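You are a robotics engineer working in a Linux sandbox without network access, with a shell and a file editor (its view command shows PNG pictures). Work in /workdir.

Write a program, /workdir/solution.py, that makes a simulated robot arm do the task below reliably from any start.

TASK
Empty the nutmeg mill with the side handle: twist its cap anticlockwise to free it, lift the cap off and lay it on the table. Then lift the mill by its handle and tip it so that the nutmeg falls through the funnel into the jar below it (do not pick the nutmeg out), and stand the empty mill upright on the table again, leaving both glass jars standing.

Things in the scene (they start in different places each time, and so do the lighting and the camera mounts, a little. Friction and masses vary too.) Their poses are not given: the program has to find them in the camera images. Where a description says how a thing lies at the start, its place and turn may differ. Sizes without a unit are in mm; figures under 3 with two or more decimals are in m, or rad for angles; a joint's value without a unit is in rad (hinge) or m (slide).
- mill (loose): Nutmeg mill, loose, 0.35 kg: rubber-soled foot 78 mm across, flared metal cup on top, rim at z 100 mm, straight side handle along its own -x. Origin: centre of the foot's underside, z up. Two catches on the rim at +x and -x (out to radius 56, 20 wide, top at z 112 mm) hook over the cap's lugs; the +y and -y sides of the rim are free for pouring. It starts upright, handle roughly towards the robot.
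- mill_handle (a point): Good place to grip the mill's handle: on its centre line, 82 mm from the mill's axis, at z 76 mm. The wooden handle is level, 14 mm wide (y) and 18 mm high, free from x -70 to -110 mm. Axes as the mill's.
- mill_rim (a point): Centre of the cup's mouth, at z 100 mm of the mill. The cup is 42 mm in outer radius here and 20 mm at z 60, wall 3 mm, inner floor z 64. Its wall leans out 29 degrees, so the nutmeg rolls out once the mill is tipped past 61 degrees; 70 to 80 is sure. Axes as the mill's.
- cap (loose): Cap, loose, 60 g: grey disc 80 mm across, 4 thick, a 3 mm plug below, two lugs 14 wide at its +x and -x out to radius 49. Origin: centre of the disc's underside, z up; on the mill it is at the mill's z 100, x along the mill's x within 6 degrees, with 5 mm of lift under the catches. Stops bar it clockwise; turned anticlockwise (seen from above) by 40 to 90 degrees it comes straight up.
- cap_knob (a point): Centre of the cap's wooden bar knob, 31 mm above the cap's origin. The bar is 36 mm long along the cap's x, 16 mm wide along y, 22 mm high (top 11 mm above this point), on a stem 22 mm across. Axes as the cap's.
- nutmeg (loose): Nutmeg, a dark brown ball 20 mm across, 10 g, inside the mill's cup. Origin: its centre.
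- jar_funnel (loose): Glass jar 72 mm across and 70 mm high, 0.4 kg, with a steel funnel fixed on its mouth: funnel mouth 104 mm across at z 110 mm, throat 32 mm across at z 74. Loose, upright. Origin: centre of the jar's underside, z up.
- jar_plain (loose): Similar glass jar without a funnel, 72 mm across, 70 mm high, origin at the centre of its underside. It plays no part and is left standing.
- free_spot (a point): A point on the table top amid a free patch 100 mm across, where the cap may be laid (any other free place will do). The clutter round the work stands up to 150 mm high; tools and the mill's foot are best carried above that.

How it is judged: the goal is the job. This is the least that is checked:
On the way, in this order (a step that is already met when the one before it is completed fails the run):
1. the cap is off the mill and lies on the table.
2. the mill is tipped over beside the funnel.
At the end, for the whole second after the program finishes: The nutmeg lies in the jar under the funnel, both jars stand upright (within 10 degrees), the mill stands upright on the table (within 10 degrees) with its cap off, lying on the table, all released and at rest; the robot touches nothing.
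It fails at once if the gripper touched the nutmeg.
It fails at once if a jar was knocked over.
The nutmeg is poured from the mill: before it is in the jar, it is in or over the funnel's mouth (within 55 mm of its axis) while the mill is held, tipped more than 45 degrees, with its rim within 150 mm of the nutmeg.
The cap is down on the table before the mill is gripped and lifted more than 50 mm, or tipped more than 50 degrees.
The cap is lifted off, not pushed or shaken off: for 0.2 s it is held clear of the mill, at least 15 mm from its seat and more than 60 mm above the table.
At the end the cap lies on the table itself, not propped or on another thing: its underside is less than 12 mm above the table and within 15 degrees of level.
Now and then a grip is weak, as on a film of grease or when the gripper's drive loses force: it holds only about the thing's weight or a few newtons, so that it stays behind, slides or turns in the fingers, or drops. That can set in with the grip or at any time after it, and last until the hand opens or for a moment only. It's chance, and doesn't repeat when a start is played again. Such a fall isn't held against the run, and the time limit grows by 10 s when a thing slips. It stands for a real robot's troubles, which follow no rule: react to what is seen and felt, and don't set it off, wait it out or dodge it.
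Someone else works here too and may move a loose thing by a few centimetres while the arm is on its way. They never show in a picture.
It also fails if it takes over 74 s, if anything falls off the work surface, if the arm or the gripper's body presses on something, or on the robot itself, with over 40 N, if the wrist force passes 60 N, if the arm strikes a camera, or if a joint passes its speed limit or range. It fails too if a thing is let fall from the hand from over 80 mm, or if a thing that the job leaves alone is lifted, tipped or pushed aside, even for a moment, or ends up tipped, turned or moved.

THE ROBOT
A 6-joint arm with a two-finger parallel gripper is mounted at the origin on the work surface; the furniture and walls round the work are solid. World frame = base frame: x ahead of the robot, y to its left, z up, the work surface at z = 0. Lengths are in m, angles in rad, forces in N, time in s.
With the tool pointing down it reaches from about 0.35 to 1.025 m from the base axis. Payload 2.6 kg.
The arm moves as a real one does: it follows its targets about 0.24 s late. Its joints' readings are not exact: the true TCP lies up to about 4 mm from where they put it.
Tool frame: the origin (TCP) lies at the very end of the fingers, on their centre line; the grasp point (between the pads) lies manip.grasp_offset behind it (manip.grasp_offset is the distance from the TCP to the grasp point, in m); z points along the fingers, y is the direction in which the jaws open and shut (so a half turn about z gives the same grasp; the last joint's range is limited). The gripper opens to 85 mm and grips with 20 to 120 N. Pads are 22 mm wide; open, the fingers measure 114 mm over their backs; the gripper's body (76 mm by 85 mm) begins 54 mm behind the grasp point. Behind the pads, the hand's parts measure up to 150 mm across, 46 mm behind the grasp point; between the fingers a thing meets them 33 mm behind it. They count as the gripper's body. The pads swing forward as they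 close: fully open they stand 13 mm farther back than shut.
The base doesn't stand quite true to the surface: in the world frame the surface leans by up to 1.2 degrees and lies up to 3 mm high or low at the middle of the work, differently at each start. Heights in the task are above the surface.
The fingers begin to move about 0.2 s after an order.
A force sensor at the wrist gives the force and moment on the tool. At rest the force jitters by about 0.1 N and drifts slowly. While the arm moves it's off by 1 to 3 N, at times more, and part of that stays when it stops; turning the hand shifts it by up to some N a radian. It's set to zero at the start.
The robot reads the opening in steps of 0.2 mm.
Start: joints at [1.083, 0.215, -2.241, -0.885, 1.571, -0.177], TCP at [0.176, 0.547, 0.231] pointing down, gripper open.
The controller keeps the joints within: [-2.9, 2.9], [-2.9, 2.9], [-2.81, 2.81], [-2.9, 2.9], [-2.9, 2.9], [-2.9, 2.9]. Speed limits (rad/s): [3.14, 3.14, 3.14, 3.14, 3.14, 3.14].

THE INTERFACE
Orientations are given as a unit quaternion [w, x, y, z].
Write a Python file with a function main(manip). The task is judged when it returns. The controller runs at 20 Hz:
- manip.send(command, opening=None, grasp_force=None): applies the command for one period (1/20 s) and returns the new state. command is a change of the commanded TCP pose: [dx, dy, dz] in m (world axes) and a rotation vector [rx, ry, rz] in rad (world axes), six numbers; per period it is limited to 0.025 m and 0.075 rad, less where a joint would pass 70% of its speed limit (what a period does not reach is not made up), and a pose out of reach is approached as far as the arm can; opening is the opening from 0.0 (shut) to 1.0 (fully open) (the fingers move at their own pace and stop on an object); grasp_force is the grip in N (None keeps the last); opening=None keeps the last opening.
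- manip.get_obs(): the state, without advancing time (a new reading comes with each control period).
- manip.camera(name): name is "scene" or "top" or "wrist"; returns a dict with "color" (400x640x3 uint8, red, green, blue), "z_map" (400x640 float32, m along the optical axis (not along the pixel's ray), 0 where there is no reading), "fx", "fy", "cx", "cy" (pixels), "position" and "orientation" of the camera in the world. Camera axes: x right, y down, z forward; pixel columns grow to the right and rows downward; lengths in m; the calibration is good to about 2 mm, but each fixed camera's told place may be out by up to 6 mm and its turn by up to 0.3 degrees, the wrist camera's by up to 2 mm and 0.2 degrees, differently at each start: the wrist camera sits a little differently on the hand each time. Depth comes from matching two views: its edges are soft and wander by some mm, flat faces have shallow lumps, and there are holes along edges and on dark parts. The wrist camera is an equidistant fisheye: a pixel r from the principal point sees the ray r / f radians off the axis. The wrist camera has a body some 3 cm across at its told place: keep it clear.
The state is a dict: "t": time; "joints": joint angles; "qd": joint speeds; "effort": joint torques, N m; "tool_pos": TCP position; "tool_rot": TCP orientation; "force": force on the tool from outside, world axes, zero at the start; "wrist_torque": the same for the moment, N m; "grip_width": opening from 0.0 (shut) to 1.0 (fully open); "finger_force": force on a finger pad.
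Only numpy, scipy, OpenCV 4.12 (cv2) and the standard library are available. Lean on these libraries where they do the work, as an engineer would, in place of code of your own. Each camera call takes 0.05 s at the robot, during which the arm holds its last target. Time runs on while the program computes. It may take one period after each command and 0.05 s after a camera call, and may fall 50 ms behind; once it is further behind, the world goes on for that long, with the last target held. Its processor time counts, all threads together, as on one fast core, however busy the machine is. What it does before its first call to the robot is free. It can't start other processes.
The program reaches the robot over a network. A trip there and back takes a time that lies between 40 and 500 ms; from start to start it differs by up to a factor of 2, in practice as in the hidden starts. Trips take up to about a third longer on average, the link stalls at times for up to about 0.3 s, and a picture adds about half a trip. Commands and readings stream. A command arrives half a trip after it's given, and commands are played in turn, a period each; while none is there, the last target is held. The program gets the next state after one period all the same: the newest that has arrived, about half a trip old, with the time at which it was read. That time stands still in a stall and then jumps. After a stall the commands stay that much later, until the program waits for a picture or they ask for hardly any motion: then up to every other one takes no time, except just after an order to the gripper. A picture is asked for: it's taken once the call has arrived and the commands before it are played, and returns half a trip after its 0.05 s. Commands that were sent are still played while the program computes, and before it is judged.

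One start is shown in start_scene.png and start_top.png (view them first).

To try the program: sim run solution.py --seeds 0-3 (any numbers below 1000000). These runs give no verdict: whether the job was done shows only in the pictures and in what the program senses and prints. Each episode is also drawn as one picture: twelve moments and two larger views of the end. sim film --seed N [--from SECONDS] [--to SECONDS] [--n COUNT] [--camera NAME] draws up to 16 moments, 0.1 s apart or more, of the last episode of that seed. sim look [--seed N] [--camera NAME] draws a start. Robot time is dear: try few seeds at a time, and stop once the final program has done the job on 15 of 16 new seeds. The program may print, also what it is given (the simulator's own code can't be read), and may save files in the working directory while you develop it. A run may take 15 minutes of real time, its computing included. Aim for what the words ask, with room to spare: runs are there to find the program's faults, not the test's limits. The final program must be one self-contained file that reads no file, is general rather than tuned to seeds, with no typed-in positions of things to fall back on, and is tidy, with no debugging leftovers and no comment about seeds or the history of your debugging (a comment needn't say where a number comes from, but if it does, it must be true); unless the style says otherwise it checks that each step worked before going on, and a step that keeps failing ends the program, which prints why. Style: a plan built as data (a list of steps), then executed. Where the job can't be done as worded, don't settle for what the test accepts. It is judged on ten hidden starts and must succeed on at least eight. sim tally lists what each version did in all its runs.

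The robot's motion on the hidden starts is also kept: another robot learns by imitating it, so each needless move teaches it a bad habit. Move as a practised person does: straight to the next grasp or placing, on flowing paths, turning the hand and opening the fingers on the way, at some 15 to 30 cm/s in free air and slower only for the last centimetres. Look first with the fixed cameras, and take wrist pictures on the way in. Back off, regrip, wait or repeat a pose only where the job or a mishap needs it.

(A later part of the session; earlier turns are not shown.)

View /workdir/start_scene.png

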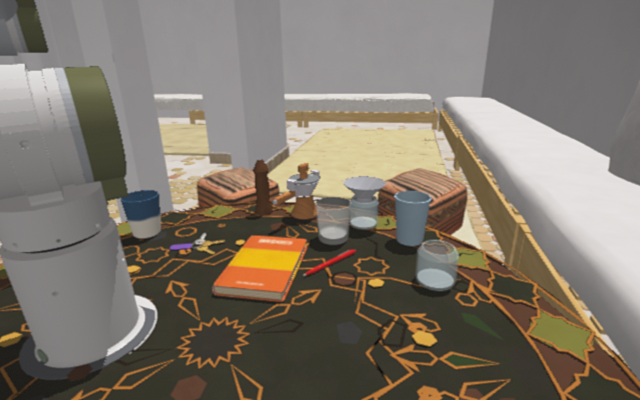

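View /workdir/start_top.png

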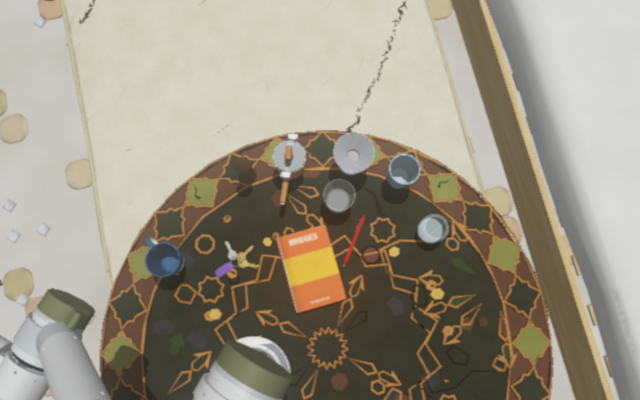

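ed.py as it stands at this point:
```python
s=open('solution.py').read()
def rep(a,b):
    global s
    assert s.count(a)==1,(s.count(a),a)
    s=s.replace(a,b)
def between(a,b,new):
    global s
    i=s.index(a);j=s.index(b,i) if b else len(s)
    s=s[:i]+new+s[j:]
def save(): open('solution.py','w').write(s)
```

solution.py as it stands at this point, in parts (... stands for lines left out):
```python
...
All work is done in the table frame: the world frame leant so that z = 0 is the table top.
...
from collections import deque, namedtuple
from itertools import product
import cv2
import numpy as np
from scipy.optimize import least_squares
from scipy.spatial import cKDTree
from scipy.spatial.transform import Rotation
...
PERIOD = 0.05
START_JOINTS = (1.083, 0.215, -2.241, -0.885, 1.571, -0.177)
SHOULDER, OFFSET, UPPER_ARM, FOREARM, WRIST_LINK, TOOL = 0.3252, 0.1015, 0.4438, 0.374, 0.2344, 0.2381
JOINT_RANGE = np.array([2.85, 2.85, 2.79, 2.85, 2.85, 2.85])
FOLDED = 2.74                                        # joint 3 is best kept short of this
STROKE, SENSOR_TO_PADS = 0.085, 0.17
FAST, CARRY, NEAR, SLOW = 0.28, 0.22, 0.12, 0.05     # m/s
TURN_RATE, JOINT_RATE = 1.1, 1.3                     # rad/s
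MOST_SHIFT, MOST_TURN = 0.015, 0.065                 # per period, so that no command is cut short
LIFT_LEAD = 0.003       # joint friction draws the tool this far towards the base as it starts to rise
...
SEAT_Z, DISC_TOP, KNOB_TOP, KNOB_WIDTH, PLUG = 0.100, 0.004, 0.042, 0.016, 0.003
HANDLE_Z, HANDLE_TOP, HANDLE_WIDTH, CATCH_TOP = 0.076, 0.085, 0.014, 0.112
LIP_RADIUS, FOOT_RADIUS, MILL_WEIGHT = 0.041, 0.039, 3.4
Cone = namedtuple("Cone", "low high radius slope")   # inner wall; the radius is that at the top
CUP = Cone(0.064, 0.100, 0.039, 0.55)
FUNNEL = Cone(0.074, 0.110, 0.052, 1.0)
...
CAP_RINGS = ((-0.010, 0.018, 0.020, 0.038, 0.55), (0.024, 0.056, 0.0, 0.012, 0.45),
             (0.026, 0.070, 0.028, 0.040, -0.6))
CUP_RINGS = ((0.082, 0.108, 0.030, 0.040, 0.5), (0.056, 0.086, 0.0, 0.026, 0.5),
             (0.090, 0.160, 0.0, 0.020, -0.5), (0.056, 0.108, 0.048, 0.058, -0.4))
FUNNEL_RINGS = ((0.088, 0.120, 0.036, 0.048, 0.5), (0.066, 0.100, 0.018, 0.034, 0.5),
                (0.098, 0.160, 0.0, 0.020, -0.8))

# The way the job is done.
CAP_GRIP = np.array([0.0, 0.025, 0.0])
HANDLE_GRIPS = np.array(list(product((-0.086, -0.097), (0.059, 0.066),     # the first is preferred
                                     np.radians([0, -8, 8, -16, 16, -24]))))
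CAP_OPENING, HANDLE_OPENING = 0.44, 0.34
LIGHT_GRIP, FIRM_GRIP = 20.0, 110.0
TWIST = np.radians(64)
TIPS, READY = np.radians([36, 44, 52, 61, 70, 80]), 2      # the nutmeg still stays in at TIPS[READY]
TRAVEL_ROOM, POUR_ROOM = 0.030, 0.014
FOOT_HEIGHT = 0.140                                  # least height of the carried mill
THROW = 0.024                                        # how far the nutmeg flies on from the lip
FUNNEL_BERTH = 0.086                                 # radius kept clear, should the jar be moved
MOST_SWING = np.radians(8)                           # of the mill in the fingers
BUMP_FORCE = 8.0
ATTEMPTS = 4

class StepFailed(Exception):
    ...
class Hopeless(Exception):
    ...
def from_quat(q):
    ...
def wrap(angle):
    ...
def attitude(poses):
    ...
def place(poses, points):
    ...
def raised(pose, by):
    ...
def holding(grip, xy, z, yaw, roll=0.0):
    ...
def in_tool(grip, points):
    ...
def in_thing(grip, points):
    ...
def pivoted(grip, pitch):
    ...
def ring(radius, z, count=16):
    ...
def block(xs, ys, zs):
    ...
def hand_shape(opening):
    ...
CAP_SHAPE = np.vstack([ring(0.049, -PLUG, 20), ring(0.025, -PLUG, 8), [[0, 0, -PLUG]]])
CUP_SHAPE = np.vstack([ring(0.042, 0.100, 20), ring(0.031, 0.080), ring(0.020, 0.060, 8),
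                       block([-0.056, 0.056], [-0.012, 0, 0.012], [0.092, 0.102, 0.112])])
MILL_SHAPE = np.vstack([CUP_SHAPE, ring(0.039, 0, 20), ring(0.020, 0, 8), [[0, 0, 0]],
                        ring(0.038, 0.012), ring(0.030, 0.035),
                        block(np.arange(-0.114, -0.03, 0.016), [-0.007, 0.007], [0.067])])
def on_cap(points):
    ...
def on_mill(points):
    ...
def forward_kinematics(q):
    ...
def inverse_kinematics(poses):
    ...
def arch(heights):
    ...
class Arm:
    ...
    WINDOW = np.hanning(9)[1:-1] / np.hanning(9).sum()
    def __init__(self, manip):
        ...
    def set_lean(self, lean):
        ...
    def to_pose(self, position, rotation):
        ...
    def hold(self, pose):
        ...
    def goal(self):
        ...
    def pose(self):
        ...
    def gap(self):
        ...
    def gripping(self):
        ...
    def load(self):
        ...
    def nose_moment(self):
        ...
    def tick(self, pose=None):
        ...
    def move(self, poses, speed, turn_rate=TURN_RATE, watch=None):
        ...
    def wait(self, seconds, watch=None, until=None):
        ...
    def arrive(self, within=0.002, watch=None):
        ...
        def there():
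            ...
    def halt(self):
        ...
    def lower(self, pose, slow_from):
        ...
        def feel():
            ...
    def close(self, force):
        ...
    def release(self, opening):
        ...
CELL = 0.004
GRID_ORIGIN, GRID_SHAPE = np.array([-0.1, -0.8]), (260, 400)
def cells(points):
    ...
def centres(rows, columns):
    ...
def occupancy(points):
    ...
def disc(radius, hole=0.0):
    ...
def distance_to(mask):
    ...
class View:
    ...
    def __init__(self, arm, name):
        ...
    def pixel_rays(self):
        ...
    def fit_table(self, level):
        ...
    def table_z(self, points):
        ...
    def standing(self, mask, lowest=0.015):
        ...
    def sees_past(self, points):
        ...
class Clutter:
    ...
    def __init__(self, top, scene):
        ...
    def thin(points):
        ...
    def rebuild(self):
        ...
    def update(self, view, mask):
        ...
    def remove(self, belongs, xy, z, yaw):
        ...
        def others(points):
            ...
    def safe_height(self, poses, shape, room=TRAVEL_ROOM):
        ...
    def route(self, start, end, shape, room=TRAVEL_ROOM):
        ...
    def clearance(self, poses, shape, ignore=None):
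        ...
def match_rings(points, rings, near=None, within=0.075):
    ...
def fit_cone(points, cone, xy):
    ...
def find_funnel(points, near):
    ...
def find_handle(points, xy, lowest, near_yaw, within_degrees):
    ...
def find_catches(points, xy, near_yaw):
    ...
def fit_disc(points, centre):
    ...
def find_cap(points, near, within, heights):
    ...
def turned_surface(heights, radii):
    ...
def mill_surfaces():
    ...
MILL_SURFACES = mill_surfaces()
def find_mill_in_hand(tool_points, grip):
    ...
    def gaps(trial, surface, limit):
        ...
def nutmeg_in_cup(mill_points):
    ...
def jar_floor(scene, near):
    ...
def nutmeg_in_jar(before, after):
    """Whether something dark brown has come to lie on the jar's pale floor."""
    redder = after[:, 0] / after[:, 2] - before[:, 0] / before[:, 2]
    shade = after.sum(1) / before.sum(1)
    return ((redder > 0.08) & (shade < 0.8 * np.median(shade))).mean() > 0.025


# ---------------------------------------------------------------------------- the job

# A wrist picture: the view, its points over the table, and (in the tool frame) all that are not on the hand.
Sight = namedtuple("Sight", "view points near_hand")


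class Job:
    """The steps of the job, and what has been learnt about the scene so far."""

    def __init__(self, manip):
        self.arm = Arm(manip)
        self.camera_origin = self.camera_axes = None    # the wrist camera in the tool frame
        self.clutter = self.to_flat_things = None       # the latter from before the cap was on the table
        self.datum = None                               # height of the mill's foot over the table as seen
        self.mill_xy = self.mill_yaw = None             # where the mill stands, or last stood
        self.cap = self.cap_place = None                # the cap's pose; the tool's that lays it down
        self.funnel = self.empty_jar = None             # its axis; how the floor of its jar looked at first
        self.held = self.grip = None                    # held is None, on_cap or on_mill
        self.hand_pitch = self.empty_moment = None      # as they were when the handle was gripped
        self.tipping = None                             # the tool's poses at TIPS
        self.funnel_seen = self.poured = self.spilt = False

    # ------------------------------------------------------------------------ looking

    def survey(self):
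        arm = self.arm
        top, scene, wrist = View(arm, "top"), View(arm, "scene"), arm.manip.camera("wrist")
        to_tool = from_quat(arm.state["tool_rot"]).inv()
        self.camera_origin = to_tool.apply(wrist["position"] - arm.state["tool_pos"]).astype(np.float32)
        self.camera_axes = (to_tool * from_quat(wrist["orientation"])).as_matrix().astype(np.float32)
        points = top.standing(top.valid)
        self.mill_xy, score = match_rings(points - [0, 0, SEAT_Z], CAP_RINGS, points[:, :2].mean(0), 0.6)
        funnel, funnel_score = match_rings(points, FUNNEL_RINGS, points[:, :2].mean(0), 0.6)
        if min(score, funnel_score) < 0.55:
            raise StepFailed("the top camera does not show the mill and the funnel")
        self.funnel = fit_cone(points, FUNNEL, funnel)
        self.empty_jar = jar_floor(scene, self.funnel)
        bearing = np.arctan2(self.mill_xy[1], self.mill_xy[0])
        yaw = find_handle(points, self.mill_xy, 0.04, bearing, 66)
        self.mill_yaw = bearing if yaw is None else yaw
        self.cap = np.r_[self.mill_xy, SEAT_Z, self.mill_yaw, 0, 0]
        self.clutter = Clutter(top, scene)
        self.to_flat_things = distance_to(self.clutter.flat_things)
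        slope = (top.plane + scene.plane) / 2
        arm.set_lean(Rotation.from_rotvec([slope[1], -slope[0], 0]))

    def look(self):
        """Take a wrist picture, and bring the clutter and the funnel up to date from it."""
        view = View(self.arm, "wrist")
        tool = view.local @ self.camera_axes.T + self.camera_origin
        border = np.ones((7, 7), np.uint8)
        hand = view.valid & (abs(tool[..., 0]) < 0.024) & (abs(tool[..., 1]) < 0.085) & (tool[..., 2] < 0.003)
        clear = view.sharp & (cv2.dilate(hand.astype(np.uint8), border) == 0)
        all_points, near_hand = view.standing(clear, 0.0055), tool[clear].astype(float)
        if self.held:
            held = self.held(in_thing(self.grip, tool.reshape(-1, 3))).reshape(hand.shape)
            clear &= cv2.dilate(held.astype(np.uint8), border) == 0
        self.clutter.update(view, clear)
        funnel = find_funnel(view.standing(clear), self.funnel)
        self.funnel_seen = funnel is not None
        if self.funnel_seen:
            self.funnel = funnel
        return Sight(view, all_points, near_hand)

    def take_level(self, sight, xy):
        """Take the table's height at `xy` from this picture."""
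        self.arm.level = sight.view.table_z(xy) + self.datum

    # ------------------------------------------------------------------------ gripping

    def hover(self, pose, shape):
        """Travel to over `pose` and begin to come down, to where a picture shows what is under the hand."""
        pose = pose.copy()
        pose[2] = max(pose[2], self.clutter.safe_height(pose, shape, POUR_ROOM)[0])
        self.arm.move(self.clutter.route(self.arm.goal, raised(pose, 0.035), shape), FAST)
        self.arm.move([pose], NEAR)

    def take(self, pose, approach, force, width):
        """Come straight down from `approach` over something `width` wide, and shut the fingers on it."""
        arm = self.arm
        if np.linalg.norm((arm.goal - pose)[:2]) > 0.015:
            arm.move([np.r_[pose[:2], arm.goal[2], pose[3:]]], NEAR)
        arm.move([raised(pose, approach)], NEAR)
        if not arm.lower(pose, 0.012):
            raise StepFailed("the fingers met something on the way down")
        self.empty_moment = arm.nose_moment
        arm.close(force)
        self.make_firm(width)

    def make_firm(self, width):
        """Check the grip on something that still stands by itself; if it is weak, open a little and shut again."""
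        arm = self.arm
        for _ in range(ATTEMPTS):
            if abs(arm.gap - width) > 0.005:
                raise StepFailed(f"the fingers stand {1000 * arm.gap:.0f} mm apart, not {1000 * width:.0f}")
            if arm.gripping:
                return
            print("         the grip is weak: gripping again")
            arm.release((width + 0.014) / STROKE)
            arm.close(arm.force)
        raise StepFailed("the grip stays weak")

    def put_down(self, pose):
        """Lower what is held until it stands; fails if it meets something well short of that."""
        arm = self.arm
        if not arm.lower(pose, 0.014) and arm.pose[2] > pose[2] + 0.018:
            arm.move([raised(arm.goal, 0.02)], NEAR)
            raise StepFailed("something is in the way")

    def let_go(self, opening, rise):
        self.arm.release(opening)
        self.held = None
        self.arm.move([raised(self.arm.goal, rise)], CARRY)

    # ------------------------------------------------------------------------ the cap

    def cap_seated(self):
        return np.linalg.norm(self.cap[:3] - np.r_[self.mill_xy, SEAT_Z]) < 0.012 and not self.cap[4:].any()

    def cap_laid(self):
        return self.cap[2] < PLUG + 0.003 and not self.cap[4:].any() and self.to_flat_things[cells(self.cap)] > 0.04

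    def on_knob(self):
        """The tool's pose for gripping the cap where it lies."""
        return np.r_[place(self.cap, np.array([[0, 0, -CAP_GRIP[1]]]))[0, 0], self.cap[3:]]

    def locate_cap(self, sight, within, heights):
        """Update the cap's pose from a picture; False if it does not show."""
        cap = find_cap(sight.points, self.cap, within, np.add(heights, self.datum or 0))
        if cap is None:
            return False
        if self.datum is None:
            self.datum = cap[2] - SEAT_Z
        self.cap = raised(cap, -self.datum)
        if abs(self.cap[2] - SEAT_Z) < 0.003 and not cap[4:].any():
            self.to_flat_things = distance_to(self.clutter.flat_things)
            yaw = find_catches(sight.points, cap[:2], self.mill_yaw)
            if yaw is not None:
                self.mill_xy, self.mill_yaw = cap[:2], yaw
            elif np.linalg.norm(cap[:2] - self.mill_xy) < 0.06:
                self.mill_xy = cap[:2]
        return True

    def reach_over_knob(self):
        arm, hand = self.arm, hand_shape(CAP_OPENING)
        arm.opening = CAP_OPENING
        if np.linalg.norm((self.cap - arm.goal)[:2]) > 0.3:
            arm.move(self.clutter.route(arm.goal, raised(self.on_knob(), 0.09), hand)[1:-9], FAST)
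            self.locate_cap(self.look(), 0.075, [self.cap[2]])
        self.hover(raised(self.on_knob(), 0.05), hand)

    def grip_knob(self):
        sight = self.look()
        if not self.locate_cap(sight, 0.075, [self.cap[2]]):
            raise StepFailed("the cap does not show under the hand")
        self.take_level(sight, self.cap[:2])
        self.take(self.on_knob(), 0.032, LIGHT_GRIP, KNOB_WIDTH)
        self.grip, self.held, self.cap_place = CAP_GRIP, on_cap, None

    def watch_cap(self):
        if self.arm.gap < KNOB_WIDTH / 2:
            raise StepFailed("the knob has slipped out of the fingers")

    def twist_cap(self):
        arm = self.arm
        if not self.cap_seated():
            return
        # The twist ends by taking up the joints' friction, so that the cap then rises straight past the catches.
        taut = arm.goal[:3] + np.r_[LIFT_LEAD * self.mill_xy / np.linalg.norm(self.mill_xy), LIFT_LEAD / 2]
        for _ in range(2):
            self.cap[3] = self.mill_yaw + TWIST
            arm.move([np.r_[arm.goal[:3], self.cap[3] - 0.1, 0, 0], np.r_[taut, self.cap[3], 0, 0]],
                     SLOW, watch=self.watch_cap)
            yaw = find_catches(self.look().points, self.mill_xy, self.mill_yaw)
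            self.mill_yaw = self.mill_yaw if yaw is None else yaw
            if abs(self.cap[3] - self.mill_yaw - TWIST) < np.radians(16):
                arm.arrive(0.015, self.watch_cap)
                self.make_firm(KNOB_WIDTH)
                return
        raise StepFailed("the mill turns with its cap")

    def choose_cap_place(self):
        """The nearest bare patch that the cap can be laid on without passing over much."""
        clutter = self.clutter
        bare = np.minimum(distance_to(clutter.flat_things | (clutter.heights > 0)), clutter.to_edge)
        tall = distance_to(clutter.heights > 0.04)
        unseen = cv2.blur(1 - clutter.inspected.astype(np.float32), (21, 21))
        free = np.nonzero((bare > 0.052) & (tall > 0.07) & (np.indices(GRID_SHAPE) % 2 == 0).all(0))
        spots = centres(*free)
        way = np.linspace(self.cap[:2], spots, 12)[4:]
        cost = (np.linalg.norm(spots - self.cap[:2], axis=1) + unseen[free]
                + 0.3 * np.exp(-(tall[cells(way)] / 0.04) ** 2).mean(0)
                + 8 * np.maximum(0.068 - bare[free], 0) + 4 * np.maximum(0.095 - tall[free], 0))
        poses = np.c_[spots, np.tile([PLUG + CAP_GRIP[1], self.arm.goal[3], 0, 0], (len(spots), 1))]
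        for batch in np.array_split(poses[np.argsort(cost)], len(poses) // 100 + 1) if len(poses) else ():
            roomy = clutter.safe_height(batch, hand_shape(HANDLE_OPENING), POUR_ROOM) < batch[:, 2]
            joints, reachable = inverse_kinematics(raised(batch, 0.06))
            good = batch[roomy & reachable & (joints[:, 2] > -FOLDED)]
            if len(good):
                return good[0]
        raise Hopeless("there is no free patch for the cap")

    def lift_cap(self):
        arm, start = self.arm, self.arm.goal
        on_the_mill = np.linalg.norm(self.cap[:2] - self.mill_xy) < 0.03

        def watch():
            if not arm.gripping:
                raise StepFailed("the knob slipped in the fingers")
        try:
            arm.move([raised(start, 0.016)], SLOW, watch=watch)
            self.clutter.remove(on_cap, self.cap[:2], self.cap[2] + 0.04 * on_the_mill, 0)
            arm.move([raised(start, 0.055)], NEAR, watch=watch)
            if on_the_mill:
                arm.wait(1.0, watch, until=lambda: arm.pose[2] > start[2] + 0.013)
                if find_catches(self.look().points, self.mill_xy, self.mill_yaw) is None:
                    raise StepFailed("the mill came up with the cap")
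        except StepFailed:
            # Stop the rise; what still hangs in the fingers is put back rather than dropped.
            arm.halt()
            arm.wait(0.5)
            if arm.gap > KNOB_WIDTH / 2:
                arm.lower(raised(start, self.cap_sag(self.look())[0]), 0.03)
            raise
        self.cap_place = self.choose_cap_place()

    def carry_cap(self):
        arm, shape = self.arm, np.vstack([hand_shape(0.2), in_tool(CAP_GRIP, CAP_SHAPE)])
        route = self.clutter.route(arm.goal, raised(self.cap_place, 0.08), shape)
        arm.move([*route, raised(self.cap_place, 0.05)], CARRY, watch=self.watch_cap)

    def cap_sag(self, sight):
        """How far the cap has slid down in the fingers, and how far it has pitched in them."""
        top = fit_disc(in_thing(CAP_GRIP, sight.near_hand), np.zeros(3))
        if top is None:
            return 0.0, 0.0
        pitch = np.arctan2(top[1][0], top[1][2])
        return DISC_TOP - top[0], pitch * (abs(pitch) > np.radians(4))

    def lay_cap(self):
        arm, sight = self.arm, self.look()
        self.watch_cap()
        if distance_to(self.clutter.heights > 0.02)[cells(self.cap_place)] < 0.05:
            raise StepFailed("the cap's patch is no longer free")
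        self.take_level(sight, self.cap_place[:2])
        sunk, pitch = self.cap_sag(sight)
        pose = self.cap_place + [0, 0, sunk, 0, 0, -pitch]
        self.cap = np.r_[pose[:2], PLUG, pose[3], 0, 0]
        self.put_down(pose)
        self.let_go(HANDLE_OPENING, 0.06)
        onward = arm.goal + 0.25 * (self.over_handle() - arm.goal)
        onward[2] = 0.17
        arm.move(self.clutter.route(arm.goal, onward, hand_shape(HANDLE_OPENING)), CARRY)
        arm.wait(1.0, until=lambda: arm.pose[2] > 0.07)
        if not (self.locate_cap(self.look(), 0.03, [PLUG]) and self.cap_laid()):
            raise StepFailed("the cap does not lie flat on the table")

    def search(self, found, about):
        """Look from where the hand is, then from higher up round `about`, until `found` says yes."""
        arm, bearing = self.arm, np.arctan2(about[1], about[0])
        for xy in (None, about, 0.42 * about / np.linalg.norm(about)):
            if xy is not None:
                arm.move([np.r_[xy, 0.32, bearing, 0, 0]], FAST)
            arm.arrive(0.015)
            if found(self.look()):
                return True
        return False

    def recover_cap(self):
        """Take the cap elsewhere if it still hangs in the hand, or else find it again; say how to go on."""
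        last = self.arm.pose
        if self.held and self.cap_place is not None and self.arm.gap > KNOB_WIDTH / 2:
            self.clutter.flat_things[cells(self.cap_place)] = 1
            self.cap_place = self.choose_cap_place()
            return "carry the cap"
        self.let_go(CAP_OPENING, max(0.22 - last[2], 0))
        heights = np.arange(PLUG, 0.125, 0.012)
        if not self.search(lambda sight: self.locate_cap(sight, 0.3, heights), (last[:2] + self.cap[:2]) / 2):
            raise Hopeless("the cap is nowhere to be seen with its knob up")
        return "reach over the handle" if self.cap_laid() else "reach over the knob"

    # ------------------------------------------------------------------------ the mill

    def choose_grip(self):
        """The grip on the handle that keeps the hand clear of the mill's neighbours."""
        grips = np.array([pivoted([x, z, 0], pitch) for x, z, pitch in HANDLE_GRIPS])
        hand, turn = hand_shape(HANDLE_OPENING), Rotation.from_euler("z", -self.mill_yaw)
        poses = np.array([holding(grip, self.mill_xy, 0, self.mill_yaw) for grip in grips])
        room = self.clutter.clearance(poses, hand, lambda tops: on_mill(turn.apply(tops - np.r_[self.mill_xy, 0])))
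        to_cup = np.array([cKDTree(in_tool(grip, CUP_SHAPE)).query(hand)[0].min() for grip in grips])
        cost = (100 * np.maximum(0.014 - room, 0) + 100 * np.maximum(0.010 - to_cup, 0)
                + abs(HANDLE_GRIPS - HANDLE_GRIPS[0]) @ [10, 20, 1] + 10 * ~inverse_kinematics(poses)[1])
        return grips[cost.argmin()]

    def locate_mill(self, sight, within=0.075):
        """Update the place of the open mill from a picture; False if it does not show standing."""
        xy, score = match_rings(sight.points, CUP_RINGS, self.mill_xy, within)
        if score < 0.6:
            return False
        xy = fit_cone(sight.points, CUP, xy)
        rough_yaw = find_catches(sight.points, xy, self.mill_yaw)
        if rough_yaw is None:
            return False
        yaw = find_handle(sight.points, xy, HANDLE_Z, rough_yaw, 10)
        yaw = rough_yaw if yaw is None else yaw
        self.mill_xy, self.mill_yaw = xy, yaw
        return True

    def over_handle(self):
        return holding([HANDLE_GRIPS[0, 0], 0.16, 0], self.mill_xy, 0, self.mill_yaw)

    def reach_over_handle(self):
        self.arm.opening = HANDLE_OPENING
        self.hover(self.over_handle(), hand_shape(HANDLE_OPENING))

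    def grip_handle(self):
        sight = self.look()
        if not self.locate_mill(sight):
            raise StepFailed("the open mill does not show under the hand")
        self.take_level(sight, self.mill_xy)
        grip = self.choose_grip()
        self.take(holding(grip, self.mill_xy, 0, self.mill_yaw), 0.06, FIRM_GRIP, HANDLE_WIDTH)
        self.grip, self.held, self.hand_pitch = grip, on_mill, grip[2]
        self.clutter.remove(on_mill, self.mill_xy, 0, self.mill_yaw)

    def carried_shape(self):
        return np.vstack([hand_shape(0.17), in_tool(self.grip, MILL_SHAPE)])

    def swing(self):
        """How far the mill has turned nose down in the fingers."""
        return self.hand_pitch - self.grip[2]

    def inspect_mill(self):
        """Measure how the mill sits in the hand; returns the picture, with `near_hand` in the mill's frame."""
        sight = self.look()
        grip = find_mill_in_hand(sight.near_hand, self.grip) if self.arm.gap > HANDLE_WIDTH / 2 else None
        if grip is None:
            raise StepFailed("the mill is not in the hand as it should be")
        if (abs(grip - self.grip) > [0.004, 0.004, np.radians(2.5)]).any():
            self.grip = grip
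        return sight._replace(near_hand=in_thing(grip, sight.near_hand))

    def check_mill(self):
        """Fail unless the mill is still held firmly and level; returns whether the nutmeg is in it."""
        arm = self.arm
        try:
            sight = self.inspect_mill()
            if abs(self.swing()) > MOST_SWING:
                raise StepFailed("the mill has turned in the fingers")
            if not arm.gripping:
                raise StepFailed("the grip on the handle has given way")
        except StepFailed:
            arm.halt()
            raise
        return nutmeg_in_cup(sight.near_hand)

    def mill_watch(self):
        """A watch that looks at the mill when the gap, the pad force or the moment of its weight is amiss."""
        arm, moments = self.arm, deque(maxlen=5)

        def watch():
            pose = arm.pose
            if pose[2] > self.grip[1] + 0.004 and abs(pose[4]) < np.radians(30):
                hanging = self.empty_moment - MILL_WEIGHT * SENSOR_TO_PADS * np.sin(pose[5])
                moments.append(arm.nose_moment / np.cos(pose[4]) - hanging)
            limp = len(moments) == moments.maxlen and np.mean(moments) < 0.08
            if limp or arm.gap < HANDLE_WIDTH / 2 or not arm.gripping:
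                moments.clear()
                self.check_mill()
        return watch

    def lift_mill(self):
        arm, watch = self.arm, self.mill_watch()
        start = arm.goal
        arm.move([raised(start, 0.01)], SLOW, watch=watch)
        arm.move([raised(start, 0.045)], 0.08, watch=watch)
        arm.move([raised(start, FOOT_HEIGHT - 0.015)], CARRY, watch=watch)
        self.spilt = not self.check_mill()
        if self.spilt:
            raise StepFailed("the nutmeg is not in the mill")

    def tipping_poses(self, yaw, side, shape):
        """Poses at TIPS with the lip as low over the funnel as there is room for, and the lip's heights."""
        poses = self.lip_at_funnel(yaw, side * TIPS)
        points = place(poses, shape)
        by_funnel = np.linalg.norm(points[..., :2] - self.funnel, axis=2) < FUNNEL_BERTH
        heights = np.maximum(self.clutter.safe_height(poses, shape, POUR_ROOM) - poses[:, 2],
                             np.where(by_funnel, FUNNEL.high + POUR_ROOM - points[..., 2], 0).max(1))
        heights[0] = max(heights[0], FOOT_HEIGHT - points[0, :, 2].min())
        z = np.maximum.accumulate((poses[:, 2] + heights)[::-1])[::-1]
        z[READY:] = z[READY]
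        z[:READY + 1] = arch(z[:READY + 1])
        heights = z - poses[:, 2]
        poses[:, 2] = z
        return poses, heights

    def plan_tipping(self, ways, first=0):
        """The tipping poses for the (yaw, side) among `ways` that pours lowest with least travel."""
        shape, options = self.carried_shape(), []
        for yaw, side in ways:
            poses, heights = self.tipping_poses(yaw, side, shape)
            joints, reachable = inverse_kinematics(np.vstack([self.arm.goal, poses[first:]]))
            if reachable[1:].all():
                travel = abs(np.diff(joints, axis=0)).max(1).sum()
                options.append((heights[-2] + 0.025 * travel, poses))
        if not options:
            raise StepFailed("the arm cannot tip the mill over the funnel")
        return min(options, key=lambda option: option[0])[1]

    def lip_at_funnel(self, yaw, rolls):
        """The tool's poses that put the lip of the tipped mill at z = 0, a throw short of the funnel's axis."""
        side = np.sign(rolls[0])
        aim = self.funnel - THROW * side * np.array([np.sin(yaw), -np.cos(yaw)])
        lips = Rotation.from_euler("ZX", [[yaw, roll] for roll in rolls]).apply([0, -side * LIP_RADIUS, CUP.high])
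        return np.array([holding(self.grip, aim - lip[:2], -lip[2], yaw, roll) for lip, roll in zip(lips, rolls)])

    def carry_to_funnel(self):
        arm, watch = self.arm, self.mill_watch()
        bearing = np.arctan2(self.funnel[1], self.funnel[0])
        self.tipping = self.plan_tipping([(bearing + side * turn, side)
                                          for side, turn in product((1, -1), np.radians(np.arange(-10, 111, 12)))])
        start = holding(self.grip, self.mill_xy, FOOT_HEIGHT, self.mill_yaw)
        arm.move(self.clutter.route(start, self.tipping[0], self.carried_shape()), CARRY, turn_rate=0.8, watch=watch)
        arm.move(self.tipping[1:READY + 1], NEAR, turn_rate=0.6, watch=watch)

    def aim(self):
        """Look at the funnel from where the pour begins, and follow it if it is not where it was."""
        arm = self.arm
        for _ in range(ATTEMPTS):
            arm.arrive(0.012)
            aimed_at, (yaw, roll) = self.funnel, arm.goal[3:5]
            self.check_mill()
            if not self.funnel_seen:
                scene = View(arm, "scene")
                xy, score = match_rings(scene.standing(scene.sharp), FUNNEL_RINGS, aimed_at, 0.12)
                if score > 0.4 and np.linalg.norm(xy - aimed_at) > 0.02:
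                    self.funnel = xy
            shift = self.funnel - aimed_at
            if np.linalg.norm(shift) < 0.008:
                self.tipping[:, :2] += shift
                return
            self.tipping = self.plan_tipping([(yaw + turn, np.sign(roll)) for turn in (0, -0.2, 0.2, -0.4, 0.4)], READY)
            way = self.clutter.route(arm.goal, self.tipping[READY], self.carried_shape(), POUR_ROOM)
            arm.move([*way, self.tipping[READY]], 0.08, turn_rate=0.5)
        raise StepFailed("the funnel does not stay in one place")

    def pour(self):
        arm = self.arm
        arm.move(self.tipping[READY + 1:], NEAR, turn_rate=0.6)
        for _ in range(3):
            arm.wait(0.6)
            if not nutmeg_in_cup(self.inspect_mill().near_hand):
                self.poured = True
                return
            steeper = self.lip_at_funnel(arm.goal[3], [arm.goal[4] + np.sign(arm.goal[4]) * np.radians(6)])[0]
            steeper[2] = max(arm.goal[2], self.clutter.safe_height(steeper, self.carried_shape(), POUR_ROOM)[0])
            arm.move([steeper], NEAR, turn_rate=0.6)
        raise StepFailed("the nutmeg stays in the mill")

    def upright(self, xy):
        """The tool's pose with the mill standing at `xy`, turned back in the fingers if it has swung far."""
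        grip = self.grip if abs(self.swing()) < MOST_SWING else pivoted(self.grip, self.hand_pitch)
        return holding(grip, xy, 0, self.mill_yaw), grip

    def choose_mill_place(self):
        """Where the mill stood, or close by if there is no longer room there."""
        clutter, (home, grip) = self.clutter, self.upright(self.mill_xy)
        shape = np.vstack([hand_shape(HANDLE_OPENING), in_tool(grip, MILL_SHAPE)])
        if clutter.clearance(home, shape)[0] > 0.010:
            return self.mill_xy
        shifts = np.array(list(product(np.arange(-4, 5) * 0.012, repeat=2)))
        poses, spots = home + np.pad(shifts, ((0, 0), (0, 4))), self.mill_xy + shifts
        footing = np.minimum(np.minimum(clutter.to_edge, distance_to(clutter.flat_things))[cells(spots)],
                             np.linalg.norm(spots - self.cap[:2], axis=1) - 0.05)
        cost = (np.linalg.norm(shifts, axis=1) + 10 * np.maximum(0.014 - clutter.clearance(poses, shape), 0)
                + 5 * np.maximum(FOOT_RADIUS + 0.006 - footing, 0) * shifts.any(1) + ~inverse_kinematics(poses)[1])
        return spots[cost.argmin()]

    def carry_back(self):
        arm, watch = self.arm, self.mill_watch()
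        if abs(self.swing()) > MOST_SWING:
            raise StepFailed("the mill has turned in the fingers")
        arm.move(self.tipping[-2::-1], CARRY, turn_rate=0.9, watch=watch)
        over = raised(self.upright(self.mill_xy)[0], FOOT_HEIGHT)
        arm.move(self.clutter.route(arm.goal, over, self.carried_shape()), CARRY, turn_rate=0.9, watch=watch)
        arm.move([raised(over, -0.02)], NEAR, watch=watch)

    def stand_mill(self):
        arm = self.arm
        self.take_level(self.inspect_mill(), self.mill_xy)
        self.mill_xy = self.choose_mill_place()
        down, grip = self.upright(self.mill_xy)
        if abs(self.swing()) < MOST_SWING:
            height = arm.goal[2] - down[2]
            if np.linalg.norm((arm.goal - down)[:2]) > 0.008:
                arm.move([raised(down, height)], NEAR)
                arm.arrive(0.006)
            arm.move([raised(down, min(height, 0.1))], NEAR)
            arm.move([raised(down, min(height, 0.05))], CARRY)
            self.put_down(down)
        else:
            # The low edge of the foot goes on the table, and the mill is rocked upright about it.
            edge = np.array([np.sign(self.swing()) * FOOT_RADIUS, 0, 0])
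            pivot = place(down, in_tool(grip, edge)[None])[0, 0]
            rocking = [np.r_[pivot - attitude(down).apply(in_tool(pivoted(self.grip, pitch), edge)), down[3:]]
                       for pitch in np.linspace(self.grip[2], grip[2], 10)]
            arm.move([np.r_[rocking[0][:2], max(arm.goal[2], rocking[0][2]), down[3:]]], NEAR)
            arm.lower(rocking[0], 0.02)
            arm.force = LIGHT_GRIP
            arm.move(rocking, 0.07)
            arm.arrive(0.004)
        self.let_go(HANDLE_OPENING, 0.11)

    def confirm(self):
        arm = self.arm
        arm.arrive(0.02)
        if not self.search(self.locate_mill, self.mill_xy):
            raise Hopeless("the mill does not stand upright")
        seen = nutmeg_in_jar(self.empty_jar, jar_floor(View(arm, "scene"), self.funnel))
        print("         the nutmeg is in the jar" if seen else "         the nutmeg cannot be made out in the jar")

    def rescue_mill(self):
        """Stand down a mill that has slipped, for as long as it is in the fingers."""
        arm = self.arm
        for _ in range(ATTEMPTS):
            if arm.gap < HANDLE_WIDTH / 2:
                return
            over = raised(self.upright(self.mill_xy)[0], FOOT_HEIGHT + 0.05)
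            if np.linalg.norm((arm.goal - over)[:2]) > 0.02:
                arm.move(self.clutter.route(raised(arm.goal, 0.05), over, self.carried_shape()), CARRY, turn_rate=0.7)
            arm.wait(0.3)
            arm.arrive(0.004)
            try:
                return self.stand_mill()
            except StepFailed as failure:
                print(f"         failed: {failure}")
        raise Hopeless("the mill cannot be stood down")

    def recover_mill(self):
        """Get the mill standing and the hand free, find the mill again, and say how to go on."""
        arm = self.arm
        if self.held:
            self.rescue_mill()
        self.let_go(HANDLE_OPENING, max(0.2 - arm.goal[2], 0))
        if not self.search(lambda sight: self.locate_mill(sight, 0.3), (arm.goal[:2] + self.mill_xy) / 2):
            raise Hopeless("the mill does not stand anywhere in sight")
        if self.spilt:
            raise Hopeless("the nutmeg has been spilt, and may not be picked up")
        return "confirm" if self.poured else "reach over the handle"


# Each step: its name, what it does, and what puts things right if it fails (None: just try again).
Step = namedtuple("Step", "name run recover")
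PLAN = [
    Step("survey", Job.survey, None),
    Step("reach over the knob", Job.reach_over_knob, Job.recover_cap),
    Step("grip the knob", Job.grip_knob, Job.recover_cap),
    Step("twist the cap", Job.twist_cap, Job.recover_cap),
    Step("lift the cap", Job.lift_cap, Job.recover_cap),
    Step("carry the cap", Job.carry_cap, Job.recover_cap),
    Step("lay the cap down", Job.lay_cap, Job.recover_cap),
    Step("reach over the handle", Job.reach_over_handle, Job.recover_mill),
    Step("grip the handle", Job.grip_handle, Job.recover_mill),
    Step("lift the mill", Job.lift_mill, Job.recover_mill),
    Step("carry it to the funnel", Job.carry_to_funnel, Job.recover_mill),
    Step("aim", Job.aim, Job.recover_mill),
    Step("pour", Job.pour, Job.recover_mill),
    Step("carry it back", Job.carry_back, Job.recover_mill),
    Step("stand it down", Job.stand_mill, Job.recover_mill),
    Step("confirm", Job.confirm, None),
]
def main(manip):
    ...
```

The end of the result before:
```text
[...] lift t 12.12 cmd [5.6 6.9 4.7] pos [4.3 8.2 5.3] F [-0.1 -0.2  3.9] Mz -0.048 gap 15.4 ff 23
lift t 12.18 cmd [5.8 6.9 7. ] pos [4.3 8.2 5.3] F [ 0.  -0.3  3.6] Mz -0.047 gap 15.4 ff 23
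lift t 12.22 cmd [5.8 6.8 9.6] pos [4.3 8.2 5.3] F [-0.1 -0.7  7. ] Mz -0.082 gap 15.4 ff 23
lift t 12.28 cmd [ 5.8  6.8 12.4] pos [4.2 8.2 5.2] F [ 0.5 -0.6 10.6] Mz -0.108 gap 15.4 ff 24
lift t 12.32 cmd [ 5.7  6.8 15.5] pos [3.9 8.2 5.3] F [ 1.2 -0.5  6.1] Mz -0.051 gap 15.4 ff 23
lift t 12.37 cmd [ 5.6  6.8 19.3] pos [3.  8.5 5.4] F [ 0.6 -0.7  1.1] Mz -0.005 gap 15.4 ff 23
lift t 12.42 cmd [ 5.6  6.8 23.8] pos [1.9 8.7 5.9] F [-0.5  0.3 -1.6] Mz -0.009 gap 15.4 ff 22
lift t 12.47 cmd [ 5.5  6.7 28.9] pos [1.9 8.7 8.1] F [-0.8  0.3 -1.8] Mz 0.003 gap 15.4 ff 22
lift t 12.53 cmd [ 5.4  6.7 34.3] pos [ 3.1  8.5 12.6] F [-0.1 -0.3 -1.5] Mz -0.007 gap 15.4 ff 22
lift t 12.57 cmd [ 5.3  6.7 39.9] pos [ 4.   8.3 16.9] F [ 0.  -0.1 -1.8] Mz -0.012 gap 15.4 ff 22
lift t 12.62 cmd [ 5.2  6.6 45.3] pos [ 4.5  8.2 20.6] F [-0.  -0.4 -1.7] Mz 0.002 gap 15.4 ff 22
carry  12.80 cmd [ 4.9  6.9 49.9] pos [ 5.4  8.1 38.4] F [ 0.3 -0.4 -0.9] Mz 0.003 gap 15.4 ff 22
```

```bash
cd /workdir && cat > e9.py <<'E'
from ed import *
rep('''CAP_OPENING, HANDLE_OPENING = 0.44, 0.34
''','''CAP_OPENING, TWIST_OPENING, HANDLE_OPENING = 0.44, 0.22, 0.34
''')
rep('''TRAVEL_ROOM, POUR_ROOM = 0.030, 0.014
''','''TRAVEL_ROOM, POUR_ROOM, GRIP_ROOM = 0.030, 0.014, 0.004
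''')
between('''    def take(self, pose''','''    def make_firm''','''    def straddle(self, pose, approach):
        """Come straight down from `approach` above `pose` with the fingers open."""
        arm = self.arm
        if np.linalg.norm((arm.goal - pose)[:2]) > 0.015:
            arm.move([np.r_[pose[:2], arm.goal[2], pose[3:]]], NEAR)
        arm.move([raised(pose, approach)], NEAR)
        if not arm.lower(pose, 0.012):
            raise StepFailed("the fingers met something on the way down")

''')
between('''    def make_firm''','''        for _ in range(ATTEMPTS):
            if abs(arm.gap - width)''','''    def squeeze(self, width, force):
        """Shut the fingers on something `width` wide; if the grip is weak, open a little and shut again."""
        arm = self.arm
        arm.close(force)
''')
rep("            arm.close(arm.force)\n","            arm.close(force)\n")
rep('''    def grip_knob(self):
        sight = self.look()
''','''    def enclose_knob(self):
        """Bring the fingers close to the bar: a squeeze would press the cap down and turn the mill with it."""
        arm, sight = self.arm, self.look()
''')
between('''        self.take(self.on_knob()''','''    def watch_cap''','''        self.straddle(self.on_knob(), 0.032)
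        arm.opening, arm.force = TWIST_OPENING, LIGHT_GRIP
        arm.wait(1.0, until=lambda: arm.gap < (CAP_OPENING - 0.03) * STROKE)
        self.grip, self.held, self.cap_place = CAP_GRIP, on_cap, None

''')
rep('''np.r_[taut, self.cap[3], 0, 0]],
                     SLOW, watch=self.watch_cap)''','''np.r_[taut, self.cap[3], 0, 0]], SLOW)''')
rep('''                arm.arrive(0.015, self.watch_cap)
                self.make_firm(KNOB_WIDTH)
                return
        raise StepFailed("the mill turns with its cap")
''','''                return
        raise StepFailed("the mill turns with its cap")

    def grip_knob(self):
        self.squeeze(KNOB_WIDTH, LIGHT_GRIP)
        self.arm.arrive(0.015)
''')
rep('''        self.take(holding(grip, self.mill_xy, 0, self.mill_yaw), 0.06, FIRM_GRIP, HANDLE_WIDTH)
''','''        self.straddle(holding(grip, self.mill_xy, 0, self.mill_yaw), 0.06)
        self.empty_moment = self.arm.nose_moment
        self.squeeze(HANDLE_WIDTH, FIRM_GRIP)
''')
rep('''@ [10, 20, 1] + 10 * ~inverse_kinematics(poses)[1])
        return grips[cost.argmin()]''','''@ [10, 20, 1] + 10 * ~inverse_kinematics(poses)[1])
        fits = room > GRIP_ROOM
        if not fits.any():
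            raise StepFailed("there is no room for the fingers beside the handle")
        return grips[fits][cost[fits].argmin()]''')
rep('''    Step("grip the knob", Job.grip_knob, Job.recover_cap),
    Step("twist the cap", Job.twist_cap, Job.recover_cap),
''','''    Step("enclose the knob", Job.enclose_knob, Job.recover_cap),
    Step("twist the cap", Job.twist_cap, Job.recover_cap),
    Step("grip the knob", Job.grip_knob, Job.recover_cap),
''')
save()
E
python3 e9.py && awk 'length>120' solution.py; grep -n 'make_firm\|self.take(' solution.py; cat solution.py probe_tail.txt wrap.txt > probe.py && sim run probe.py --seeds 113,115 | tee p.log
```

```text
seed 113: ran (9.54 s, 0.12 s of it while the program computed)
  peaks (forces smoothed over 0.04 s; joint_speed as a share of its limit): {'wrist_N': 3.97, 'joint_speed': 0.36}
  printed:
      0.0 s  survey
      0.2 s  reach over the knob
      3.5 s  enclose the knob
             failed: the cap does not show under the hand
      3.9 s  reach over the knob
      4.4 s  enclose the knob
      5.7 s  twist the cap
    before [ 0.54157831 -0.00486317] 25.491515363556434 [ 0.54157831 -0.00486317  0.10018213  0.49349823  0.          0.        ] level 0.006048482691192322 0.0026248228475287128
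      6.8 s  grip the knob
      7.1 s  lift the cap
      8.0 s  carry the cap
    mill [ 0.54157831 -0.00486317] 26.94338000748164 funnel [ 0.42018209 -0.4039956 ]
    Stopped: probe.
    end 7.9583
    data/r_221329546.pkl
seed 115: ran (9.17 s, 0.07 s of it while the program computed)
  peaks (forces smoothed over 0.04 s; joint_speed as a share of its limit): {'wrist_N': 9.82, 'joint_speed': 0.34}
  printed:
      0.0 s  survey
      0.3 s  reach over the knob
      3.6 s  enclose the knob
      5.3 s  twist the cap
    before [ 0.53807145 -0.02132061] 11.806734071886797 [ 0.53807145 -0.02132061  0.1003177   0.34447455  0.          0.        ] level 0.00016102618742579611 0.002626830807205438
      6.4 s  grip the knob
      6.7 s  lift the cap
      7.5 s  carry the cap
    mill [ 0.53807145 -0.02132061] 15.732113838507662 funnel [ 0.47429306 -0.14066427]
    Stopped: probe.
    end 7.525
    data/r_221325603.pkl
seed 113 drawn, picture: /workdir/pics/film_57_113.png
seed 115 drawn, picture: /workdir/pics/film_57_115.png
2 run
```

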